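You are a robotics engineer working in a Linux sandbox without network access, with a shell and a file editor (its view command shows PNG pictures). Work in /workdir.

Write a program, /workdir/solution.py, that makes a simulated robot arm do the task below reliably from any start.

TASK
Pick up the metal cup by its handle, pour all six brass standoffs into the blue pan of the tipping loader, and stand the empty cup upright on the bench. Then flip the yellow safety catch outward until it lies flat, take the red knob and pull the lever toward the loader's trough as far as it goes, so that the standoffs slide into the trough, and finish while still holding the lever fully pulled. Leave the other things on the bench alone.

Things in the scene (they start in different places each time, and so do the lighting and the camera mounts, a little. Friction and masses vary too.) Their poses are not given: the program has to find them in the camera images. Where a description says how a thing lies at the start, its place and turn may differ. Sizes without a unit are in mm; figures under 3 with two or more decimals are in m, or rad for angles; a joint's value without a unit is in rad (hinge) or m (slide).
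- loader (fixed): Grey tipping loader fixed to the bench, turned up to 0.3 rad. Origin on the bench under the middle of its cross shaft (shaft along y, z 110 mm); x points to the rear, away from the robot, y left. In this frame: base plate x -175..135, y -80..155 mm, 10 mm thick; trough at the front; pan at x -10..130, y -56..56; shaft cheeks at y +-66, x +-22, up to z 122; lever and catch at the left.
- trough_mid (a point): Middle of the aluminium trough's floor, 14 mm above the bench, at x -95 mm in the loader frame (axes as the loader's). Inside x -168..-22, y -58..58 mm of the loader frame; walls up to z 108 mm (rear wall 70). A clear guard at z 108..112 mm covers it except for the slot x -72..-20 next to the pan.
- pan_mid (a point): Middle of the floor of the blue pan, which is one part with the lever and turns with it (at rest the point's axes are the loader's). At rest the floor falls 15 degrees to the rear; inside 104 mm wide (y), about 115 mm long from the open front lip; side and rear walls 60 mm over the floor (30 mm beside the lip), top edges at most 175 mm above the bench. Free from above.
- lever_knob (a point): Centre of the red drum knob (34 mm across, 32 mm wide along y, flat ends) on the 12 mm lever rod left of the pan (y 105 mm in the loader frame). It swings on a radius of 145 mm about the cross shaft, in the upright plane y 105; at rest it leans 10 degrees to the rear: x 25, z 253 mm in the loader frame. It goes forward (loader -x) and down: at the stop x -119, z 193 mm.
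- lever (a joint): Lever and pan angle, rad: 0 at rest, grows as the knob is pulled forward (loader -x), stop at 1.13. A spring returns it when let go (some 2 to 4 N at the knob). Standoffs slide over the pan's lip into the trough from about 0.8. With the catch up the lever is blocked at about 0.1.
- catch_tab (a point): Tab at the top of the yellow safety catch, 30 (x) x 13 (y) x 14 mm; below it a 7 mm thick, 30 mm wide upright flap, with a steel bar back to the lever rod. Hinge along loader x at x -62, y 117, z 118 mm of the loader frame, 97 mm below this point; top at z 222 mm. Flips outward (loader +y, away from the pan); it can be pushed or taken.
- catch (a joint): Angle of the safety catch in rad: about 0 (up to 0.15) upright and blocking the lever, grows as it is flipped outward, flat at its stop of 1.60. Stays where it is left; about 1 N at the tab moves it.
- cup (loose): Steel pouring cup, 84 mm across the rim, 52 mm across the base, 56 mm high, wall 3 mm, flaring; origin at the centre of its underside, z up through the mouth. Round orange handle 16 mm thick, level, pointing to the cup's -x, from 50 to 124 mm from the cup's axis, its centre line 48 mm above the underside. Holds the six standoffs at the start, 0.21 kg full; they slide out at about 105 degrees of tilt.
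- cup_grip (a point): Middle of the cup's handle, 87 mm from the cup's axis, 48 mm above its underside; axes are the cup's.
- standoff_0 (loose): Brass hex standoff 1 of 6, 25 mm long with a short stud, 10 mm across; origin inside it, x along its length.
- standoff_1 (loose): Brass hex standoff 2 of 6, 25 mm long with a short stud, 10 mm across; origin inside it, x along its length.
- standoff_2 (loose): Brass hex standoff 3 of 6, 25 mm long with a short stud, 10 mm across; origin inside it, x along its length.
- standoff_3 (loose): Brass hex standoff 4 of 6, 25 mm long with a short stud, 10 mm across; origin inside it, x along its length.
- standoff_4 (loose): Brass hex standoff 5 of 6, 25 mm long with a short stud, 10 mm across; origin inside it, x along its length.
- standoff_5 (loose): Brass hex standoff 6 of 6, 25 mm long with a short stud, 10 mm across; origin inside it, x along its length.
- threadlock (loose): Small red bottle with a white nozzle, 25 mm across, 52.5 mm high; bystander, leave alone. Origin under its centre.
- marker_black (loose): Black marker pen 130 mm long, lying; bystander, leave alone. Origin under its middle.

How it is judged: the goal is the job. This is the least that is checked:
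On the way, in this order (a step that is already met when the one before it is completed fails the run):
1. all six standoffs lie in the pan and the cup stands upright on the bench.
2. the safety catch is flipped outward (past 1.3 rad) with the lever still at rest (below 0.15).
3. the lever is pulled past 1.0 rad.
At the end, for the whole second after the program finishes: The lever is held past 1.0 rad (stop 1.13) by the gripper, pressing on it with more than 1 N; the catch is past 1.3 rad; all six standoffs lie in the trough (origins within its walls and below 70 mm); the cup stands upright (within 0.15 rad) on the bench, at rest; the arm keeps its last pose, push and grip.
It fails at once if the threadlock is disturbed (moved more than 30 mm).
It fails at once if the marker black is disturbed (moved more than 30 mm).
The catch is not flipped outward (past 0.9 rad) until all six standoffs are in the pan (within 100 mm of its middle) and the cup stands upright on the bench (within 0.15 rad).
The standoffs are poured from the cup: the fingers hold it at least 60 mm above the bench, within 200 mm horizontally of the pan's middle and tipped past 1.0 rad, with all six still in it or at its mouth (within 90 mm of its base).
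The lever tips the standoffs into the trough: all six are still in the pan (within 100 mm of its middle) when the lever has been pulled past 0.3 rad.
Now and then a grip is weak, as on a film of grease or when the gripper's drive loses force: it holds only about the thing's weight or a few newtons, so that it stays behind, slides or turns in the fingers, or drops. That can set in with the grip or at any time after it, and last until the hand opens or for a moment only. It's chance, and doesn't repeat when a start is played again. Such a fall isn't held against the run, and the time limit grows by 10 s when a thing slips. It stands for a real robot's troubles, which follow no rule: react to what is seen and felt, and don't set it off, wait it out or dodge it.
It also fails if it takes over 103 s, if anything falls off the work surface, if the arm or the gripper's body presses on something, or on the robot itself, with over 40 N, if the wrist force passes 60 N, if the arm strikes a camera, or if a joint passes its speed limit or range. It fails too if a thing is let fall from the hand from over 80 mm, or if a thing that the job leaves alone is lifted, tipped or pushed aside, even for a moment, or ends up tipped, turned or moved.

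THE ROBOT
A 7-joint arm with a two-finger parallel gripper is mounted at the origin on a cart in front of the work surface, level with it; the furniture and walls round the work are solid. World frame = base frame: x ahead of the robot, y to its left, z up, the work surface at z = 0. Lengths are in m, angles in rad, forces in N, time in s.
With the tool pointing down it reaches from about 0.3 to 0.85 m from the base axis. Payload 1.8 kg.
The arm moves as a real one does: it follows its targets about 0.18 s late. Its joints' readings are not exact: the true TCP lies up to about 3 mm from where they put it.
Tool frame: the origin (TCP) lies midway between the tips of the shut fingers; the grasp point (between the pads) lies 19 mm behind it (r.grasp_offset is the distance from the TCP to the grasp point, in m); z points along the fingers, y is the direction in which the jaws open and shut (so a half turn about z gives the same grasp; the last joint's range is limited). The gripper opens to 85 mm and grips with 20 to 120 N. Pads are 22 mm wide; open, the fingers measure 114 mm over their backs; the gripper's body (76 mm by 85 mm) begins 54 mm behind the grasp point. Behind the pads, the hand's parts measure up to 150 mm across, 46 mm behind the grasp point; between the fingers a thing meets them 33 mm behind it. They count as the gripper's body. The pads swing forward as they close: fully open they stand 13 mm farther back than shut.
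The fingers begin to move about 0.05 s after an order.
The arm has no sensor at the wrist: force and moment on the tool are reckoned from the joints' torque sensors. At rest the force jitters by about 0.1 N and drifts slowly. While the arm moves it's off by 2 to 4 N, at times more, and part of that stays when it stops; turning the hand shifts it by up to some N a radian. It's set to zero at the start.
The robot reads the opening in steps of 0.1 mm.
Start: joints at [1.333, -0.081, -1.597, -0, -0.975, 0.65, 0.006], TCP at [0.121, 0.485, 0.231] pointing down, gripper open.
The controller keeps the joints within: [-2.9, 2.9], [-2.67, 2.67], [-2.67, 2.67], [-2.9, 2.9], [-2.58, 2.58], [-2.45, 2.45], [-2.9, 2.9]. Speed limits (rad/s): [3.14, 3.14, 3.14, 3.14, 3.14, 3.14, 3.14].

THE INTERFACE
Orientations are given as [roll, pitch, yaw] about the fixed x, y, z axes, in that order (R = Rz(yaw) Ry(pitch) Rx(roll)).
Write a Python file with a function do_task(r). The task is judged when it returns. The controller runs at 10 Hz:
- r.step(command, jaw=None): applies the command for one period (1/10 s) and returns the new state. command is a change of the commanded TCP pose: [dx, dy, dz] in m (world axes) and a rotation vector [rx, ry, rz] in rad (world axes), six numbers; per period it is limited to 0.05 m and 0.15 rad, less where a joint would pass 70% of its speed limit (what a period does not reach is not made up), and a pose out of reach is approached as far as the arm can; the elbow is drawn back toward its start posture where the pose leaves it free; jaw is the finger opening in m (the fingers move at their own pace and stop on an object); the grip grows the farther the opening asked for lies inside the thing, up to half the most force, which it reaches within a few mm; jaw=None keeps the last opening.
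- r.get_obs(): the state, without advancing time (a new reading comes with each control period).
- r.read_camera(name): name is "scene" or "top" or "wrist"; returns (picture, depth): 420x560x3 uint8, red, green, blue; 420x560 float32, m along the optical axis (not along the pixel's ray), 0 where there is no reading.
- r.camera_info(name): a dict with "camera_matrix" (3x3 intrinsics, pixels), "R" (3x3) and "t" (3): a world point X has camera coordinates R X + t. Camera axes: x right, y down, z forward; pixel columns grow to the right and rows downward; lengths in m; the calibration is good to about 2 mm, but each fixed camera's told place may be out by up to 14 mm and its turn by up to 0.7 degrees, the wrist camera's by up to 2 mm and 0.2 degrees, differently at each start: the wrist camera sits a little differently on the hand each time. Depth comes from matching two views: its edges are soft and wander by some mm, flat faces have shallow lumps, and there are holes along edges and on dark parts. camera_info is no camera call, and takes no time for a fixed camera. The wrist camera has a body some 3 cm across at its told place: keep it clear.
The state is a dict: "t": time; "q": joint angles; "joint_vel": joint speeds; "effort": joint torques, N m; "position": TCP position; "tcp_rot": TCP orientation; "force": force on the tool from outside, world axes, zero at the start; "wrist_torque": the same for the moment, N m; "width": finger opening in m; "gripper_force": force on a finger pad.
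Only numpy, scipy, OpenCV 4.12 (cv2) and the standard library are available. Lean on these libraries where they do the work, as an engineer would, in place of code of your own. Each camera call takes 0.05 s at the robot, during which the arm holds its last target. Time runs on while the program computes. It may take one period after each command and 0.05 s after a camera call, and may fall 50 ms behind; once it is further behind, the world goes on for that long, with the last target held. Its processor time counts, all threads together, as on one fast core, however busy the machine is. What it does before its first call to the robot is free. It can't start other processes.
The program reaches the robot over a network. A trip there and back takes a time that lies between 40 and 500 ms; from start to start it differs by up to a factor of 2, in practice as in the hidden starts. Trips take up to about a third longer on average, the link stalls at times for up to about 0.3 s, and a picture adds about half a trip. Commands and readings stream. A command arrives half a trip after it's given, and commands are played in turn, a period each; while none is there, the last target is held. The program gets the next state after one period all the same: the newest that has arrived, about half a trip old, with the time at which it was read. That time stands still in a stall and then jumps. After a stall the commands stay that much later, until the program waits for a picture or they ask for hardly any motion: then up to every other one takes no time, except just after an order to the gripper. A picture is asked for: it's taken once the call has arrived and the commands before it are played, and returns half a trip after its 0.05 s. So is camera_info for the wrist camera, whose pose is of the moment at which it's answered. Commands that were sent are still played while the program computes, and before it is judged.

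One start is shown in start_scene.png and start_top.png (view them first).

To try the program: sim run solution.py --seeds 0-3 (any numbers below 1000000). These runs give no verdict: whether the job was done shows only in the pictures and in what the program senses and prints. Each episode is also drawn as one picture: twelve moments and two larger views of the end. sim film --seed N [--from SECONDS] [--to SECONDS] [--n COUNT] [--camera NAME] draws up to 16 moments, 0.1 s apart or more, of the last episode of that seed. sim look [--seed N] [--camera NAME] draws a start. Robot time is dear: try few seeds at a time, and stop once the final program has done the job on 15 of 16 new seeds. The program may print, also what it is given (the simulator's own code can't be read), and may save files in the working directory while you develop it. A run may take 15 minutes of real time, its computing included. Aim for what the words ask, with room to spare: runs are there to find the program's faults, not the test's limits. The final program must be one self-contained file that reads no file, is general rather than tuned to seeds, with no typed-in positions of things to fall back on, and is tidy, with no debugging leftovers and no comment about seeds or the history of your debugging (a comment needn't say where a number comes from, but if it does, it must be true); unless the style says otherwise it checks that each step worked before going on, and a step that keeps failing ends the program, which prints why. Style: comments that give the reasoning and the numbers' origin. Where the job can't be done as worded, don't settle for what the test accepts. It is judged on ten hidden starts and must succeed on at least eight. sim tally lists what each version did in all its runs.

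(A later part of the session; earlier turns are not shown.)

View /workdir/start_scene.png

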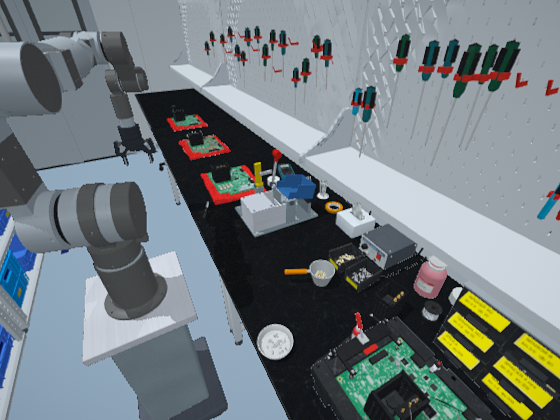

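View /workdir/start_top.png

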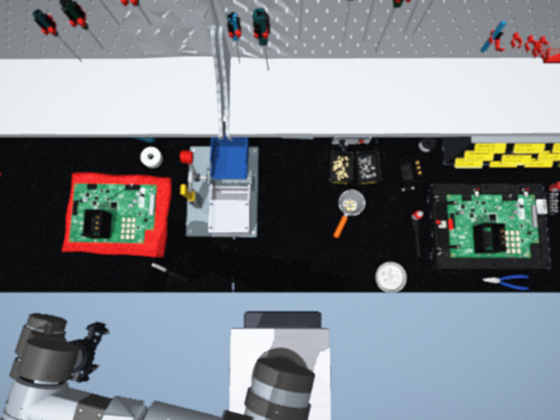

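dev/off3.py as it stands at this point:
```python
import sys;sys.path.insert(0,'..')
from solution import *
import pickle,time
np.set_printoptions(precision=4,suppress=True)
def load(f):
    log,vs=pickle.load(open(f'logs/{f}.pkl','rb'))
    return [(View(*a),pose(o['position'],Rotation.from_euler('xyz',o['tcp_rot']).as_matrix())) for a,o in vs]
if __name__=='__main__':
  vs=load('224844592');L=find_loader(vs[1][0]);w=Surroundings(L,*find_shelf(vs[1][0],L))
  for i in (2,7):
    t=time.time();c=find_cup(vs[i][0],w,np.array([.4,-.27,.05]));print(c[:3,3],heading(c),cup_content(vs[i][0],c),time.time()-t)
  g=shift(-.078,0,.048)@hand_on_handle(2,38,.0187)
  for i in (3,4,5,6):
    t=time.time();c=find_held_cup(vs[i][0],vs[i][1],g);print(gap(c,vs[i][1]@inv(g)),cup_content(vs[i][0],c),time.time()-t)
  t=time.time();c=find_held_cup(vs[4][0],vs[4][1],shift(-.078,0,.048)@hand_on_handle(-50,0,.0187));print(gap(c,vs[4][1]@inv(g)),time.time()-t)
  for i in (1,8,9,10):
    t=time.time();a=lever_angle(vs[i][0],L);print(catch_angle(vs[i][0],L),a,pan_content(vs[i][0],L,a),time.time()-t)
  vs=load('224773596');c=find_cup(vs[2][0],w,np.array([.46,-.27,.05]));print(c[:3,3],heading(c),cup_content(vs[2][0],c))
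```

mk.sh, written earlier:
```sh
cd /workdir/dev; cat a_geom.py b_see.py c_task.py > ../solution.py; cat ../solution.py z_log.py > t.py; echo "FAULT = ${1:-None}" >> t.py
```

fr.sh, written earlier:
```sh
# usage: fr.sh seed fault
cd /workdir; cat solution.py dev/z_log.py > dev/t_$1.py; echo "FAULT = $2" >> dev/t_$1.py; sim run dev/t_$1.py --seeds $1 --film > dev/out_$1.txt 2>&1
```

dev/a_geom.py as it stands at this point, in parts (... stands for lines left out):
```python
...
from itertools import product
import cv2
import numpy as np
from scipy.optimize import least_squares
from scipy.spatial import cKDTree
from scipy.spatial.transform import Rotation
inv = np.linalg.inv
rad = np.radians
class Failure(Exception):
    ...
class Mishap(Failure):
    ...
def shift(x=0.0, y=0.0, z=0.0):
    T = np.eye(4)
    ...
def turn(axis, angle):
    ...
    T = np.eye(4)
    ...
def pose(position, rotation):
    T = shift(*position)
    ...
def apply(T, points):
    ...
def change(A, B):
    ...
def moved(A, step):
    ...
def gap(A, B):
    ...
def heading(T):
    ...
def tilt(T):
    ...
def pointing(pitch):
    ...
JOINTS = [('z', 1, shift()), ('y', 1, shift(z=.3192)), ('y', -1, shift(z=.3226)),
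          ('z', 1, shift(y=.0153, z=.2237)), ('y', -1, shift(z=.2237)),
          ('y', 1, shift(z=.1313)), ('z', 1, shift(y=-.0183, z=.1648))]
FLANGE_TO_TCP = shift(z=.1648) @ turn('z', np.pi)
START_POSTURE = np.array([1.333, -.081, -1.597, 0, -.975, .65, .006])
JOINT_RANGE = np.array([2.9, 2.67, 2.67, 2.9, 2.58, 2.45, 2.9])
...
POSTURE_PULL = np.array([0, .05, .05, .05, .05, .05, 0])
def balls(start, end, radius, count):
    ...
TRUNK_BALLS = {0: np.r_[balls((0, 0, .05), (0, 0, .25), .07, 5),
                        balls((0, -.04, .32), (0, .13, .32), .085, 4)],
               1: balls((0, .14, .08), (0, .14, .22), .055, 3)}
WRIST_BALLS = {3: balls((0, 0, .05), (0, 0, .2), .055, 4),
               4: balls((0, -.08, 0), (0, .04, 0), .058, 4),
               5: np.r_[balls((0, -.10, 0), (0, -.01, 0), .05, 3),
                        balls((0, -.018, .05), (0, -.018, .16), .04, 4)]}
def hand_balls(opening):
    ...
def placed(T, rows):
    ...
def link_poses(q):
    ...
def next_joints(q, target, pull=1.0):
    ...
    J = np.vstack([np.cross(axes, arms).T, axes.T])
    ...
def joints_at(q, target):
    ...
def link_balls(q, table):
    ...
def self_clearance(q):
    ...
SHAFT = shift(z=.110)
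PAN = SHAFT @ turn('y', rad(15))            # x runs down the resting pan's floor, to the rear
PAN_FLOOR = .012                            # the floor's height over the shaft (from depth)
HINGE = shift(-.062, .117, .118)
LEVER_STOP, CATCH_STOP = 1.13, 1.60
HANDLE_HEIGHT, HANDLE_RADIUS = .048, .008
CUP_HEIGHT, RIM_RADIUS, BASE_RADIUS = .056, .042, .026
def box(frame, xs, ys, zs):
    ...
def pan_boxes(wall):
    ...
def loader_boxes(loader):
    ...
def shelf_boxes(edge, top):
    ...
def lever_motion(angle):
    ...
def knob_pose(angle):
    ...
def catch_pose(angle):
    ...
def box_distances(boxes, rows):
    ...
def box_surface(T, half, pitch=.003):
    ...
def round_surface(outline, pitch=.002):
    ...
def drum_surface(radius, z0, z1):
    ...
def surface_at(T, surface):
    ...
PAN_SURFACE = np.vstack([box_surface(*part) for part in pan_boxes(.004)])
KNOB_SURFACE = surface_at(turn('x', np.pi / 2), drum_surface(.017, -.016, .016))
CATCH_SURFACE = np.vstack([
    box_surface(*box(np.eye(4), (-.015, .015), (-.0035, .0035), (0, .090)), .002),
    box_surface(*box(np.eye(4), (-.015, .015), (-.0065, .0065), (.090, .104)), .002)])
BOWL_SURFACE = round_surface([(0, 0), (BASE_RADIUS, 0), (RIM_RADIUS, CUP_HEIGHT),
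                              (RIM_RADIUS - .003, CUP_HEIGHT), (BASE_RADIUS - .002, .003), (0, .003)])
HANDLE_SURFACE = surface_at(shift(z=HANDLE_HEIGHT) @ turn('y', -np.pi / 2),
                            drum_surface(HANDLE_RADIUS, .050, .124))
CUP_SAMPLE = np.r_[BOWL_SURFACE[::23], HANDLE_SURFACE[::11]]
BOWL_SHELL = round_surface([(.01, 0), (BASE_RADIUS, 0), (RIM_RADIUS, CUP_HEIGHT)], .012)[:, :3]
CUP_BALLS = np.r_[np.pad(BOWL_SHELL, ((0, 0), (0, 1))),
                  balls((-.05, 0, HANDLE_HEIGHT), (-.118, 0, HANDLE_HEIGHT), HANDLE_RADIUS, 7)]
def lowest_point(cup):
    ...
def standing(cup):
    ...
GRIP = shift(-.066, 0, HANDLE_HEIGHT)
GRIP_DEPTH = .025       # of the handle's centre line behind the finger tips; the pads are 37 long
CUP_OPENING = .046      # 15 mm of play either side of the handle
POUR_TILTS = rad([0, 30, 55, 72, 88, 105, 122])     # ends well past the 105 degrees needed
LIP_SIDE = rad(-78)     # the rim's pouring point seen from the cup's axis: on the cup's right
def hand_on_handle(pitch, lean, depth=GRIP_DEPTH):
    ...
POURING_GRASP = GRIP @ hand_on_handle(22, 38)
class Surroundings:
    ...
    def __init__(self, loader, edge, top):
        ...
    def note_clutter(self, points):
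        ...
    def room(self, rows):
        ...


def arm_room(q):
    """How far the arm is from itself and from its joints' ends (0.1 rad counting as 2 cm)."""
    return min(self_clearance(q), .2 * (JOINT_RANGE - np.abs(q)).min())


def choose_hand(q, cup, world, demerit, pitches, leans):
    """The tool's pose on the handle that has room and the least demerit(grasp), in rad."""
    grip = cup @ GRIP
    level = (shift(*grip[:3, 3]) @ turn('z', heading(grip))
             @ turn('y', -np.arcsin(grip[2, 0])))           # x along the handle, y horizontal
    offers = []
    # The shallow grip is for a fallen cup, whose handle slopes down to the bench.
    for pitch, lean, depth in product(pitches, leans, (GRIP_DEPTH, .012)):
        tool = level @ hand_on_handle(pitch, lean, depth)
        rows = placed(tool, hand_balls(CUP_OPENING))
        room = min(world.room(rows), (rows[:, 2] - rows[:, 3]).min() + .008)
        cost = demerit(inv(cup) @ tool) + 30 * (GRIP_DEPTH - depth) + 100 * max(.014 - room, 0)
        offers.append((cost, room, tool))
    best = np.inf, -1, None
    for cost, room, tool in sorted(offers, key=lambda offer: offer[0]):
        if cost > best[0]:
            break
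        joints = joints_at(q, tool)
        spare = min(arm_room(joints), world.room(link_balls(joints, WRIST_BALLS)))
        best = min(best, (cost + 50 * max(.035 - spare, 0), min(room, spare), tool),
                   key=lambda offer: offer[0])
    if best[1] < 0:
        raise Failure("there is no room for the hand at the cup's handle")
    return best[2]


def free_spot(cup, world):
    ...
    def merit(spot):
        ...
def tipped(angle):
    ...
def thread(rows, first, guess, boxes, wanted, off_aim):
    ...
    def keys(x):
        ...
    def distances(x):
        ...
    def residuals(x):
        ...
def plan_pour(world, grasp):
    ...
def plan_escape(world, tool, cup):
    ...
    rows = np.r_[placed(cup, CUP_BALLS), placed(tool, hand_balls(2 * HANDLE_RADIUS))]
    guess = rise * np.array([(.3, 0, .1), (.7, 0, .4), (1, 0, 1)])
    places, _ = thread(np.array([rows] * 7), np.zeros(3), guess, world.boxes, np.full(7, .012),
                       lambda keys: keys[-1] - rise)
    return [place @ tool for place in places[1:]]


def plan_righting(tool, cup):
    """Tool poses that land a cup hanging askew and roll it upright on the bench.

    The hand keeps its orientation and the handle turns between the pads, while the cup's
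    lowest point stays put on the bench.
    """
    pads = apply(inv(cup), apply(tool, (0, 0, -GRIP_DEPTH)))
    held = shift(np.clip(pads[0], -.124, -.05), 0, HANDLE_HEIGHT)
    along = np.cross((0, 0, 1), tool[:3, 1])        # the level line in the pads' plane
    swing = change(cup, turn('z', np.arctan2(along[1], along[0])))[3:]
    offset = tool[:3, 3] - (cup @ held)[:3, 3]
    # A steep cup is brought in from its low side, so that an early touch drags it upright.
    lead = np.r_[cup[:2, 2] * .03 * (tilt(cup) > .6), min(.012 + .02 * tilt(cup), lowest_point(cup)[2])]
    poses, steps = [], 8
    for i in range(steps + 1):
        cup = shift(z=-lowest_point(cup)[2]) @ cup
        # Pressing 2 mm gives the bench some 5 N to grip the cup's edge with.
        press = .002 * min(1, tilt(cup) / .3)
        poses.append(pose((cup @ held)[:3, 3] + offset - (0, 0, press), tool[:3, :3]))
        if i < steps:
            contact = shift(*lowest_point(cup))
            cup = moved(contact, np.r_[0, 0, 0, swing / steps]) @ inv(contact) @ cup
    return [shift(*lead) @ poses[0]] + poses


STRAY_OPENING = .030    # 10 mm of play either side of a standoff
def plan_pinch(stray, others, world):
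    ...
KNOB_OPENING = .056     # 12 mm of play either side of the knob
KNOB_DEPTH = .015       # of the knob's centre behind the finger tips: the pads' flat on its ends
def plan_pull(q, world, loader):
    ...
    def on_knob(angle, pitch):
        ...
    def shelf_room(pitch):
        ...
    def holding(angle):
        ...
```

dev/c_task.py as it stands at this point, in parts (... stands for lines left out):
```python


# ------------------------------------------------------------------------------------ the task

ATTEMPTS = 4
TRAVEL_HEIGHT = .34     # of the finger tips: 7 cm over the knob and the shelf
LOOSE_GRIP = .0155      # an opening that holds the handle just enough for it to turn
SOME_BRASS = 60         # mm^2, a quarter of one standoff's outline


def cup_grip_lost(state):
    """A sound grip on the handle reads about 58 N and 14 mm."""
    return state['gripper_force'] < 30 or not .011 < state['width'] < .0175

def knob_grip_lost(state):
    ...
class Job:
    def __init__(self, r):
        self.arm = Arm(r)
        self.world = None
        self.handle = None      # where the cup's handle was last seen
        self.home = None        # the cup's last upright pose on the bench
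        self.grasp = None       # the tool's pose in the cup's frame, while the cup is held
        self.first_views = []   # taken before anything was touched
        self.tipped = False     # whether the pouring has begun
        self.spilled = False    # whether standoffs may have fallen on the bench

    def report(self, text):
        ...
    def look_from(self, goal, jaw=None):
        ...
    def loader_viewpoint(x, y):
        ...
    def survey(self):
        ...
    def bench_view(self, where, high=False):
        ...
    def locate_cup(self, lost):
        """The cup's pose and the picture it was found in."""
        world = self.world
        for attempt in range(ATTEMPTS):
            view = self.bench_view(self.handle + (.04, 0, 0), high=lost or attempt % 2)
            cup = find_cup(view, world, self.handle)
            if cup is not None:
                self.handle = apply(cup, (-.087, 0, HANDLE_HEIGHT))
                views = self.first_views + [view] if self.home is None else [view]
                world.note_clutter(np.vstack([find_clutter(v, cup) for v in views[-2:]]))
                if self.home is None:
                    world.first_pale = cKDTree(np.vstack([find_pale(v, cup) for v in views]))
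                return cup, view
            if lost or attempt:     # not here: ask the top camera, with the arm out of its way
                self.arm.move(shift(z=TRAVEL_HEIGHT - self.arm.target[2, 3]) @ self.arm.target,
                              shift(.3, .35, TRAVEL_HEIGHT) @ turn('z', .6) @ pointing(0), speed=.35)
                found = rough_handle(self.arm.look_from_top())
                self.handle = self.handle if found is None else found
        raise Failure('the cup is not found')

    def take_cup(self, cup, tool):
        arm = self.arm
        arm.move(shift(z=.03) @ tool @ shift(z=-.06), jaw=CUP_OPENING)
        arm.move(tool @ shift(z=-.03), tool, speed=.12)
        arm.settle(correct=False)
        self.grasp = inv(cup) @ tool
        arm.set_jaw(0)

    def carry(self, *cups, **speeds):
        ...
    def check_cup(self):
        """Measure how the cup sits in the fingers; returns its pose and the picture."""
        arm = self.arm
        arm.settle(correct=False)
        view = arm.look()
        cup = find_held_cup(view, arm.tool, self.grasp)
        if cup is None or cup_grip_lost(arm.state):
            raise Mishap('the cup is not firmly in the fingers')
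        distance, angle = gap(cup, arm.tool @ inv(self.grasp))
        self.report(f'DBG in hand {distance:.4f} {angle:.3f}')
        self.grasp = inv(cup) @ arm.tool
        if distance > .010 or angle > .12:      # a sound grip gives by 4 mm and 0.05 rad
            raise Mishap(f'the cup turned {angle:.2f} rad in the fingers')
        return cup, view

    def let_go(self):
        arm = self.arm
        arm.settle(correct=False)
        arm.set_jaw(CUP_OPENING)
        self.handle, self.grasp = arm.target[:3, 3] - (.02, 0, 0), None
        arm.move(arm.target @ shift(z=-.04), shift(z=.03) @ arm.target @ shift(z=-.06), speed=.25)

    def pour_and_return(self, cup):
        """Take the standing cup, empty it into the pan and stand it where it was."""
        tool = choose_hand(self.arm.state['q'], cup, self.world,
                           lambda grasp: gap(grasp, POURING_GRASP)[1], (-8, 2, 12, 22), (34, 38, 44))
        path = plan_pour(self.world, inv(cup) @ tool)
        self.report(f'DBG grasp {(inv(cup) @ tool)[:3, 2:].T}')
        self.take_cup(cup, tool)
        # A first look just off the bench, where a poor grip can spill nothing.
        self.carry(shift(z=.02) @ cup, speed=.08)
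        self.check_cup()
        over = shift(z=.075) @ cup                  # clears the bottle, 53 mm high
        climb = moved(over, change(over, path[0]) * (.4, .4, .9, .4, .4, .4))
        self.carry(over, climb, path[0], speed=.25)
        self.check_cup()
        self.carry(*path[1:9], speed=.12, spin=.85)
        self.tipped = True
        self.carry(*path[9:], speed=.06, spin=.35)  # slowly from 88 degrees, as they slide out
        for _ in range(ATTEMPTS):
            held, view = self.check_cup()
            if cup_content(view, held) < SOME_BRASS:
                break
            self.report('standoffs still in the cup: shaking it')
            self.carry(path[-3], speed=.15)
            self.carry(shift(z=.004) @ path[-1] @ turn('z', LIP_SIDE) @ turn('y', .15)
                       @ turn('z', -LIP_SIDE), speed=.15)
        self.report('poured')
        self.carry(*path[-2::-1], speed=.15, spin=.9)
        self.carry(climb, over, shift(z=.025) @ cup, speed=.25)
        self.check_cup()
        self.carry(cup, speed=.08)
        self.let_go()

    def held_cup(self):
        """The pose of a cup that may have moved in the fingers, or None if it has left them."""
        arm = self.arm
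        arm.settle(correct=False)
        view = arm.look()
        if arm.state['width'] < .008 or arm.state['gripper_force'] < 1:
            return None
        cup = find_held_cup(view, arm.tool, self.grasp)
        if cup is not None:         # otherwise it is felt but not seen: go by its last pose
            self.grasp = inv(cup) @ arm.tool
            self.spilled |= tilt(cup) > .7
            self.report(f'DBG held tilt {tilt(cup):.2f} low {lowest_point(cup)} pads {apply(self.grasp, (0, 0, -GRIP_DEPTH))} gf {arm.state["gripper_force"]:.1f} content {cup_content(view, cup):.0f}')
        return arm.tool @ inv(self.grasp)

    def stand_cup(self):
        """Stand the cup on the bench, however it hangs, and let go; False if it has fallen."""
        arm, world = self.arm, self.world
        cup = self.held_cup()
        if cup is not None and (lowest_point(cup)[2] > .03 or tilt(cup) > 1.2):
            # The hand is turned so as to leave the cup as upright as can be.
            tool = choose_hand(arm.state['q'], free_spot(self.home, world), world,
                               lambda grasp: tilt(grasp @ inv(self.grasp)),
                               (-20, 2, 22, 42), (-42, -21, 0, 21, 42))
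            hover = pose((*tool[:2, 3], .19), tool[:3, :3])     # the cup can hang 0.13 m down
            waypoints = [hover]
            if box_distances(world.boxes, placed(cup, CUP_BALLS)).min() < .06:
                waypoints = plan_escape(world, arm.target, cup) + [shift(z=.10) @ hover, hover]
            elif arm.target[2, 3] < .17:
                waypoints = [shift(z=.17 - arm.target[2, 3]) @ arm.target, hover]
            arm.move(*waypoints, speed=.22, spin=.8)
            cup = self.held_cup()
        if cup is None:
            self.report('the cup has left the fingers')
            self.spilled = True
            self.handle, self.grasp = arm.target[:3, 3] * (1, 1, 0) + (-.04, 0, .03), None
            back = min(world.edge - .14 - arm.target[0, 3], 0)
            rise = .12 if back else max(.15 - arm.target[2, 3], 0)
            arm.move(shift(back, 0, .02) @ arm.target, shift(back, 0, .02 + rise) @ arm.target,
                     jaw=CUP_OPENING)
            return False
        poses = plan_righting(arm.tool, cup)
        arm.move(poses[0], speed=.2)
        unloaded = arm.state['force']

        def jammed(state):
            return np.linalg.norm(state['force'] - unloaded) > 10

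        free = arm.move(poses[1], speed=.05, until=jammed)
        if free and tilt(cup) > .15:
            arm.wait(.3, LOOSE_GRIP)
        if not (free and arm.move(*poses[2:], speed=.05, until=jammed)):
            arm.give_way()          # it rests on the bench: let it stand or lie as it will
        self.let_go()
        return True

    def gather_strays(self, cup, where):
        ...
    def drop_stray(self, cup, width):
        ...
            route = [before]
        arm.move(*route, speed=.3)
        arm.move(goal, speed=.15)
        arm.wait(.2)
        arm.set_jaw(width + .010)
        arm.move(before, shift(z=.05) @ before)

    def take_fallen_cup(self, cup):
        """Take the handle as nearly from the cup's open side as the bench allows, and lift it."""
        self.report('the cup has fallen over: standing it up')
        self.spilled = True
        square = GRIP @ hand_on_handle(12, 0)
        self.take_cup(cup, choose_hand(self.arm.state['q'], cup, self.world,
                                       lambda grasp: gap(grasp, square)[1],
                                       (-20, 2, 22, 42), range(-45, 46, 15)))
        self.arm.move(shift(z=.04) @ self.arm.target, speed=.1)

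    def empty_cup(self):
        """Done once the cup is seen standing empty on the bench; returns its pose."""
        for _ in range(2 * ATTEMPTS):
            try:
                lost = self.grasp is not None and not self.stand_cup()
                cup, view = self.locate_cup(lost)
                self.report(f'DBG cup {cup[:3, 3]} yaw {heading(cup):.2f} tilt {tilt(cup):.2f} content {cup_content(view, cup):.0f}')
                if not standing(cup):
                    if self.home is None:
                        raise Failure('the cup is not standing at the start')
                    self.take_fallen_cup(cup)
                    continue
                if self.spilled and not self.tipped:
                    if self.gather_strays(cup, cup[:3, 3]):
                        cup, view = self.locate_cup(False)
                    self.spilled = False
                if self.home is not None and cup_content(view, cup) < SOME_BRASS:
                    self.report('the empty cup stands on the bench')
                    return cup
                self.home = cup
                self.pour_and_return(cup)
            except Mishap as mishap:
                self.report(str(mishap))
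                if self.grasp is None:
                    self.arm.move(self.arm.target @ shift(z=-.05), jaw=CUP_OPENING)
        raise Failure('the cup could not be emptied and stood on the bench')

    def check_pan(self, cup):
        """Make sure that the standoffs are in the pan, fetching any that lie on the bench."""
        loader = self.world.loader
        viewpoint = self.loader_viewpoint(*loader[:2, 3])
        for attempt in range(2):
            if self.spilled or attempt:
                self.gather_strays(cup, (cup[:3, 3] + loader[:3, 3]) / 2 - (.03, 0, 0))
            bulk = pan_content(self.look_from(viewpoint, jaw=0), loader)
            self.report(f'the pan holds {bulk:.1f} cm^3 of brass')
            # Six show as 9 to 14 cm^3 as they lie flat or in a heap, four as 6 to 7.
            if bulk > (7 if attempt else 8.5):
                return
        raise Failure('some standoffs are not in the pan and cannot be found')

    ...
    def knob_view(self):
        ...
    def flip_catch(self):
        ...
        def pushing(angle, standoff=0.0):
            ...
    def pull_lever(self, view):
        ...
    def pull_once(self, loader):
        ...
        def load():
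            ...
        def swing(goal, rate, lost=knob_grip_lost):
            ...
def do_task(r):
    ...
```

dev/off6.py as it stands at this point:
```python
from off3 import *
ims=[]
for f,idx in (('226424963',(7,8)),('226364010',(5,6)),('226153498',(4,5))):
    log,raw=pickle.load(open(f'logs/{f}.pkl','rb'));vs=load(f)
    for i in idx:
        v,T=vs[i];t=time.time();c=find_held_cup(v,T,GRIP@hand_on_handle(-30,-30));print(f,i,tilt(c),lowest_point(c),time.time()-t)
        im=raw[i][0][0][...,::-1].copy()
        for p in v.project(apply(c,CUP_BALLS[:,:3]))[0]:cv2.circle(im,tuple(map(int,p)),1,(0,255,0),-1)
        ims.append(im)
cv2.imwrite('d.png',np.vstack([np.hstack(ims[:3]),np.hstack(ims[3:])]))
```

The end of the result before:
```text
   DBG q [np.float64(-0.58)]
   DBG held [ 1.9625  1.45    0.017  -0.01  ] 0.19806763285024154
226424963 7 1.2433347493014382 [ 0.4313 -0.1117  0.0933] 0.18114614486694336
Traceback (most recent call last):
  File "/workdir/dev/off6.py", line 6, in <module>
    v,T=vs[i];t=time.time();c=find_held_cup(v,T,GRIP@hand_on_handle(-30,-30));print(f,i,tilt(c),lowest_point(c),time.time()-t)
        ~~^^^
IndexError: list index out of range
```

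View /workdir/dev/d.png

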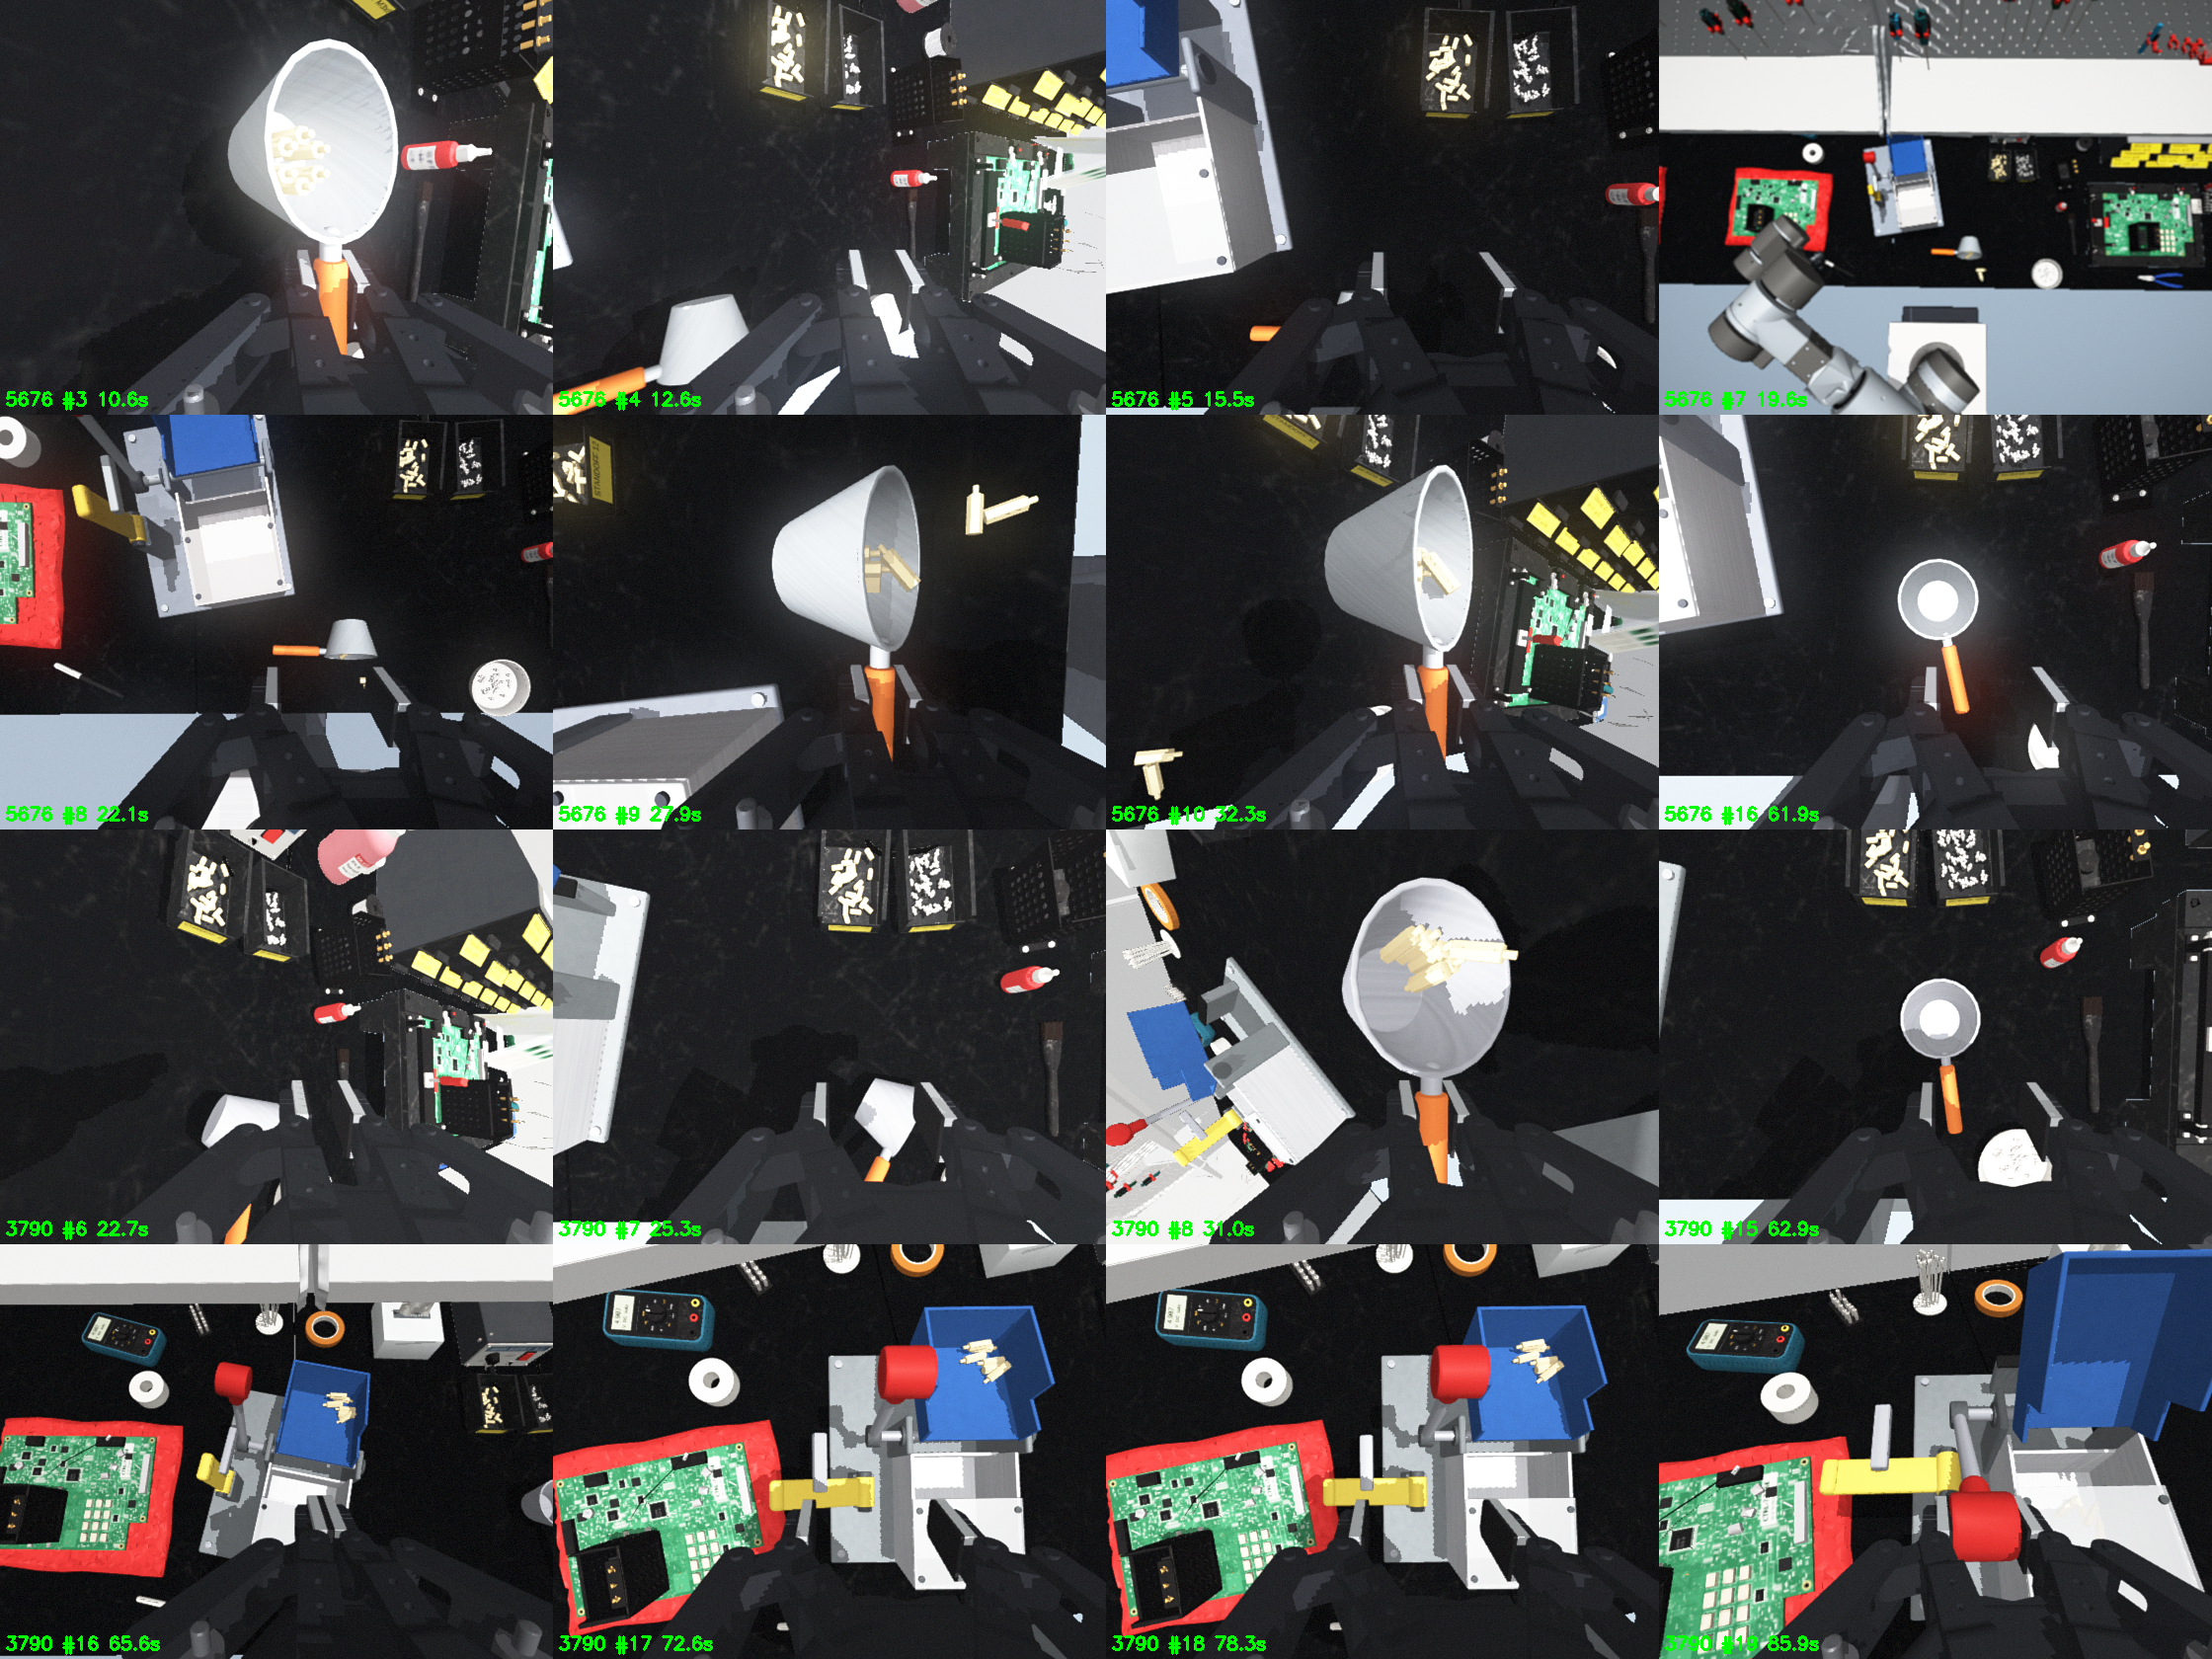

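```bash
cd /workdir/dev; sed -i 's/(7,8)/(6,7)/' off6.py; OMP_NUM_THREADS=1 python3 off6.py
```

View /workdir/dev/d.png

```text
   DBG q [np.float64(-0.2)]
   DBG held [ 1.925  1.45   0.017 -0.01 ] 0.22167487684729065
226424963 6 0.9305919802148235 [ 0.4641 -0.1612  0.1043] 0.18378162384033203
   DBG q [np.float64(-0.58)]
   DBG held [ 1.9625  1.45    0.017  -0.01  ] 0.19806763285024154
226424963 7 1.2433347493014382 [ 0.4313 -0.1117  0.0933] 0.15343475341796875
   DBG q [np.float64(-0.49)]
   DBG held [ 1.125 -0.4    0.003 -0.004] 0.37037037037037035
226364010 5 0.9316771110688431 [0.5055 0.1181 0.135 ] 0.1632242202758789
   DBG q [np.float64(-0.53)]
   DBG held [ 1.1625 -0.4     0.003  -0.004 ] 0.3824884792626728
226364010 6 0.7282618406922973 [ 0.4518 -0.1585  0.1106] 0.1682910919189453
226153498 4 0.24788065223069994 [ 0.5901 -0.065   0.1532] 0.05558943748474121
226153498 5 0.26273096204940943 [ 0.5095 -0.2252  0.14  ] 0.05370450019836426
```

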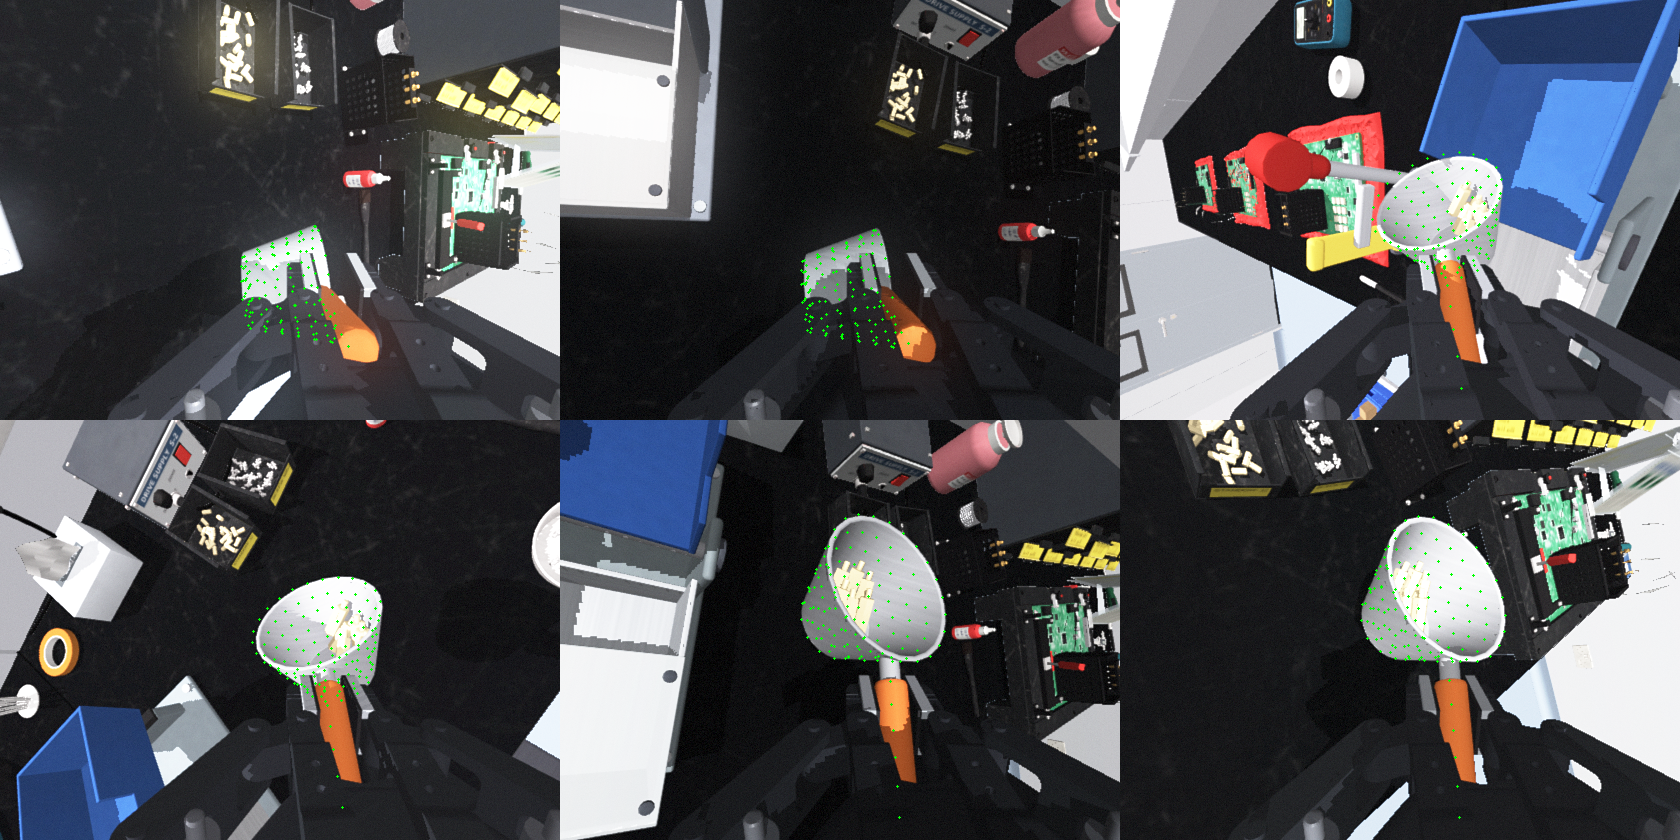

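```bash
cd /workdir; sh dev/fr.sh 9 "('z>.12', .0159, 99)"; sh dev/fr.sh 12 "('z>.16', .019, 0.8)"; sh dev/fr.sh 13 "('R[1,2]>.85', .0158, 99)"; cat dev/out_9.txt dev/out_12.txt dev/out_13.txt
```

```text
seed 9: ran (81.38 s, 2.02 s of it while the program computed)
  peaks (forces smoothed over 0.04 s; joint_speed as a share of its limit): {'wrist_N': 17.65, 'joint_speed': 0.43}
  printed:
      3.3 s  loader at [0.632 0.091], turned 0.16
      5.7 s  DBG cup [ 0.4917 -0.2248  0.0004] yaw 0.20 tilt 0.00 content 855
      5.7 s  DBG grasp [[ 0.2079 -0.6022 -0.7708]
     [-0.0608 -0.0151  0.0287]]
     10.7 s  DBG in hand 0.0014 0.010
    FAULT 11.525
     11.7 s  the grip went weak
       DBG q [np.float64(-0.63)]
       DBG held [ 1.8875  1.65    0.017  -0.014 ] 0.21634615384615385
     12.6 s  DBG held tilt 0.90 low [ 0.4625 -0.163   0.1025] pads [-0.083   0.014   0.0469] gf 1.7 content 0
     14.5 s  the cup has left the fingers
     16.8 s  DBG cup [ 0.468  -0.0987 -0.0001] yaw -2.16 tilt 0.00 content 888
     18.3 s  spilled brass lies in 1 place(s) on the bench
     26.1 s  spilled brass lies in 1 place(s) on the bench
     36.5 s  DBG grasp [[-0.1392 -0.5538 -0.821 ]
     [-0.0695 -0.0138  0.0275]]
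     43.1 s  DBG in hand 0.0035 0.024
     46.0 s  DBG in hand 0.0003 0.007
     50.8 s  DBG in hand 0.0024 0.030
     50.8 s  poured
     56.5 s  DBG in hand 0.0009 0.012
     63.0 s  DBG cup [ 0.4694 -0.1009  0.0002] yaw -2.16 tilt 0.00 content 0
     63.0 s  the empty cup stands on the bench
     65.1 s  the pan holds 9.0 cm^3 of brass
     72.3 s  the catch lies flat (1.59 rad)
     75.4 s  DBG pitch [-0.2919 -0.046  -0.9553] [ 0.6587  0.1038 -0.7452]
     80.0 s  lever at 1.14 rad, pulled with 7 N DBG [ 8.2893 -3.6255 -5.3892] [ 0.0012  0.0019 -0.0022]
     80.0 s  done
    /workdir/dev/logs/226686358.pkl
seed 9 drawn, picture: /workdir/pics/film_16_9.png
1 run
seed 12: ran (20.07 s, 1.2 s of it while the program computed)
  peaks (forces smoothed over 0.04 s; joint_speed as a share of its limit): {'wrist_N': 2.83, 'joint_speed': 0.41}
  printed:
      3.5 s  loader at [0.532 0.035], turned -0.02
      6.1 s  DBG cup [ 0.5515 -0.3551  0.0031] yaw -0.34 tilt 0.00 content 901
      6.1 s  DBG grasp [[ 0.3746 -0.5708 -0.7306]
     [-0.0566 -0.0143  0.0297]]
     11.7 s  DBG in hand 0.0009 0.006
    FAULT 12.875
     13.2 s  the grip went weak
     14.6 s  the cup has left the fingers
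       DBG q [np.float64(0.23), np.float64(0.23), np.float64(0.23), np.float64(0.23)]
     16.9 s  DBG cup [ 0.5024 -0.212   0.0024] yaw 2.90 tilt 0.00 content 1357
     18.6 s  stopped: there is no room for the hand at the cup's handle
    /workdir/dev/logs/226729377.pkl
seed 12 drawn, picture: /workdir/pics/film_17_12.png
1 run
seed 13: ran (72.77 s, 3.03 s of it while the program computed)
  peaks (forces smoothed over 0.04 s; joint_speed as a share of its limit): {'wrist_N': 12.19, 'joint_speed': 0.42}
  printed:
      3.3 s  loader at [0.622 0.152], turned -0.15
      5.4 s  DBG cup [ 0.5575 -0.2001  0.001 ] yaw -0.89 tilt 0.00 content 951
      5.4 s  DBG grasp [[ 0.3746 -0.5708 -0.7306]
     [-0.0566 -0.0143  0.0297]]
     10.1 s  the grip went weak
     11.1 s  DBG held tilt 0.01 low [ 0.5322 -0.2104  0.0038] pads [-0.0639  0.0002  0.0457] gf 7.2 content 801
     17.0 s  DBG cup [ 0.5554 -0.1999  0.0009] yaw -0.92 tilt 0.00 content 798
     17.0 s  DBG grasp [[ 0.3746 -0.5708 -0.7306]
     [-0.0566 -0.0143  0.0297]]
     22.1 s  the grip went weak
     23.3 s  DBG held tilt 0.05 low [ 0.5444 -0.2247  0.0179] pads [-0.0648  0.0018  0.0471] gf 58.4 content 682
     29.5 s  DBG cup [ 0.5533 -0.2017  0.0011] yaw -0.95 tilt 0.00 content 902
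     29.5 s  DBG grasp [[ 0.3746 -0.5708 -0.7306]
     [-0.0566 -0.0143  0.0297]]
     35.4 s  DBG in hand 0.0029 0.007
     37.9 s  DBG in hand 0.0002 0.005
    FAULT 41.35
     41.6 s  the grip went weak
     42.6 s  DBG held tilt 0.95 low [0.6283 0.1736 0.1389] pads [-0.0646  0.0004  0.051 ] gf 4.6 content 0
     46.7 s  DBG held tilt 0.53 low [ 0.5259 -0.0586  0.1236] pads [-0.0645  0.0003  0.051 ] gf 4.3 content 0
     53.0 s  DBG cup [ 0.4996 -0.0534  0.0003] yaw -0.63 tilt 0.00 content 0
     53.0 s  the empty cup stands on the bench
     56.3 s  the pan holds 10.4 cm^3 of brass
     63.4 s  the catch lies flat (1.59 rad)
     66.7 s  DBG pitch [-0.0986  0.0154 -0.995 ] [ 0.8471 -0.132  -0.5148]
     71.4 s  lever at 1.14 rad, pulled with 9 N DBG [ 2.6225 -1.4988 -1.9948] [ 0.0011  0.0013 -0.0016]
     71.4 s  done
    /workdir/dev/logs/226880513.pkl
seed 13 drawn, picture: /workdir/pics/film_18_13.png
1 run
```

```bash
cd /workdir/dev; python3 - <<'E'
s=open('a_geom.py').read()
s=s.replace('''def choose_hand(q, cup, world, demerit, pitches, leans):
    """The tool's pose on the handle that has room and the least demerit(grasp), in rad."""''','''def bearing(cup):
    """How far the cup is turned from having its handle point at the robot's base."""
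    return (heading(cup) - np.arctan2(cup[1, 3], cup[0, 3]) + np.pi) % (2 * np.pi) - np.pi


def choose_hand(q, cup, world, demerit, pitches, leans, reverse=False):
    """The tool's pose on the handle that has room and the least demerit(grasp), or None.

    reverse turns the hand half round, so that its camera is on the side away from the bowl.
    """''')
s=s.replace("        tool = level @ hand_on_handle(pitch, lean, depth)\n","        tool = level @ hand_on_handle(pitch, lean, depth) @ turn('z', np.pi * reverse)\n")
s=s.replace('''    if best[1] < 0:
        raise Failure("there is no room for the hand at the cup's handle")
    return best[2]''','''    return best[2] if best[1] > 0 else None''')
s=s.replace('''    along = np.cross((0, 0, 1), tool[:3, 1])        # the level line in the pads' plane
''','''    along = np.cross((0, 0, 1), tool[:3, 1]) * (-1 if reverse else 1)   # level, between the pads
''').replace("def plan_righting(tool, cup):","def plan_righting(tool, cup, reverse):")
open('a_geom.py','w').write(s)

s=open('c_task.py').read()
s=s.replace('''        self.first_views = [] ''','''        self.reverse = False    # whether it is held with the camera on the side away from the bowl
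        self.first_views = [] ''')
s=s.replace('''    def take_cup(self, cup, tool):
        arm = self.arm
''','''    def take_cup(self, cup, tool, reverse=False):
        arm, self.reverse = self.arm, reverse
''')
i=s.index("    def pour_and_return");j=s.index("        path = plan_pour")
s=s[:i]+'''    def pour_and_return(self, cup, tool):
        """Take the standing cup, empty it into the pan and stand it where it was."""
'''+s[j:]
s=s.replace('''        cup = find_held_cup(view, arm.tool, self.grasp)
        if cup is not None:         # otherwise''','''        cup = None if self.reverse else find_held_cup(view, arm.tool, self.grasp)
        if cup is not None:         # otherwise''')
i=s.index("            # The hand is turned so as");j=s.index("            hover = pose(")
s=s[:i]+'''            spot = self.home
            if self.reverse:        # the last joint allows only part of the way round
                spot = spot @ turn('z', np.copysign(1.2, bearing(cup)) - bearing(spot))
            # The hand is turned so as to leave the cup as upright as can be.
            tool = choose_hand(arm.state['q'], free_spot(spot, world), world,
                               lambda grasp: tilt(grasp @ inv(self.grasp)),
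                               (-20, 2, 22, 42), (-42, -21, 0, 21, 42), self.reverse)
            if tool is None:
                raise Failure('there is no room to stand the cup down')
'''+s[j:]
s=s.replace("plan_righting(arm.tool, cup)","plan_righting(arm.tool, cup, self.reverse)")
i=s.index("    def take_fallen_cup");j=s.index("    def check_pan")
s=s[:i]+'''    def take_awkward_cup(self, cup):
        """Lift a cup that lies, or stands unfit for pouring, from as near its open side as can be."""
        self.report('the cup lies badly: standing it afresh')
        self.spilled |= not standing(cup)
        reverse = abs(bearing(cup)) > MOST_BEARING
        square = GRIP @ hand_on_handle(12, 0) @ turn('z', np.pi * reverse)
        tool = choose_hand(self.arm.state['q'], cup, self.world, lambda grasp: gap(grasp, square)[1],
                           (-20, 2, 22, 42), range(-45, 46, 15), reverse)
        if tool is None:
            raise Failure("there is no room for the hand at the cup's handle")
        self.take_cup(cup, tool, reverse)
        self.arm.move(shift(z=.05) @ self.arm.target, speed=.1)

    def empty_cup(self):
        """Done once the cup is seen standing empty on the bench; returns its pose."""
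        for attempt in range(2 * ATTEMPTS):
            try:
                lost = self.grasp is not None and not self.stand_cup()
                cup, view = self.locate_cup(lost)
                self.report(f'DBG cup {cup[:3, 3]} yaw {heading(cup):.2f} tilt {tilt(cup):.2f} content {cup_content(view, cup):.0f}')
                tool = None
                if standing(cup):
                    if self.spilled and not self.tipped:
                        if self.gather_strays(cup, cup[:3, 3]):
                            cup, view = self.locate_cup(False)
                        self.spilled = False
                    if attempt and cup_content(view, cup) < SOME_BRASS:
                        self.report('the empty cup stands on the bench')
                        return cup
                    if abs(bearing(cup)) < MOST_BEARING:
                        tool = choose_hand(self.arm.state['q'], cup, self.world,
                                           lambda grasp: gap(grasp, POURING_GRASP)[1],
                                           (-8, 2, 12, 22), (34, 38, 44))
                if tool is None:
                    self.take_awkward_cup(cup)
                else:
                    self.pour_and_return(cup, tool)
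            except Mishap as mishap:
                self.report(str(mishap))
                if self.grasp is None:
                    self.arm.move(self.arm.target @ shift(z=-.05), jaw=CUP_OPENING)
        raise Failure('the cup could not be emptied and stood on the bench')

'''+s[j:]
s=s.replace('''                if self.home is None:
                    world.first_pale''','''                if self.home is None:
                    self.home = shift(*cup[:3, 3]) @ turn('z', heading(cup))
                    world.first_pale''').replace("# the cup's last upright pose on the bench","# where the cup stood at first")
s=s.replace("SOME_BRASS = 60 ","MOST_BEARING = 1.9      # of the cup, beyond which the last joint's range needs a reversed hand\nSOME_BRASS = 60 ")
open('c_task.py','w').write(s)
E
sh mk.sh; cat > pan.py <<'E'
# close-ups of the pan (last view before the lever) and the end, for counting by eye
from off3 import *
import sys
tiles=[]
for f in sys.argv[1:]:
    log,raw=pickle.load(open(f'logs/{f}.pkl','rb'));vs=load(f);L=find_loader(vs[1][0])
    i=max(i for i,(v,T) in enumerate(vs) if abs(T[2,3]-.28)<.01)
    c=vs[i][0].project(apply(L,[(.06,0,.11)]))[0][0];im=np.pad(raw[i][0][0][...,::-1],((80,80),(80,80),(0,0)))
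    t=cv2.resize(im[c[1]+10:c[1]+150,c[0]+10:c[0]+150],None,fx=3,fy=3,interpolation=cv2.INTER_CUBIC);cv2.putText(t,f[-4:],(5,410),0,.7,(0,255,0),2);tiles.append(t)
while len(tiles)%4:tiles.append(tiles[0]*0)
cv2.imwrite('d.png',np.vstack([np.hstack(tiles[i:i+4]) for i in range(0,len(tiles),4)]))
E
python3 pan.py 226686358 226880513 226364010 226153498; cd ..;  sh dev/fr.sh 12 "('z>.16', .019, 0.8)"; cat dev/out_12.txt
```

View /workdir/dev/d.png

```text
seed 12: ran (25.53 s, 1.46 s of it while the program computed)
  peaks (forces smoothed over 0.04 s; joint_speed as a share of its limit): {'wrist_N': 2.82, 'joint_speed': 0.41}
  printed:
      3.5 s  loader at [0.532 0.035], turned -0.02
      6.1 s  DBG cup [ 0.5516 -0.3551  0.0031] yaw -0.34 tilt 0.00 content 928
      6.1 s  DBG grasp [[ 0.3746 -0.5708 -0.7306]
     [-0.0566 -0.0143  0.0297]]
     11.8 s  DBG in hand 0.0013 0.005
    FAULT 12.9917
     13.3 s  the grip went weak
     14.6 s  the cup has left the fingers
       DBG q [np.float64(-0.1), np.float64(-0.02), np.float64(-0.08), np.float64(-0.11)]
     22.2 s  DBG cup [ 0.5109 -0.209   0.0033] yaw 3.03 tilt 0.00 content 832
     24.1 s  spilled brass lies in 2 place(s) on the bench
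     24.1 s  stopped: a spilled standoff lies where the fingers cannot reach it
    /workdir/dev/logs/226961880.pkl
seed 12 drawn, picture: /workdir/pics/film_19_12.png
1 run
```

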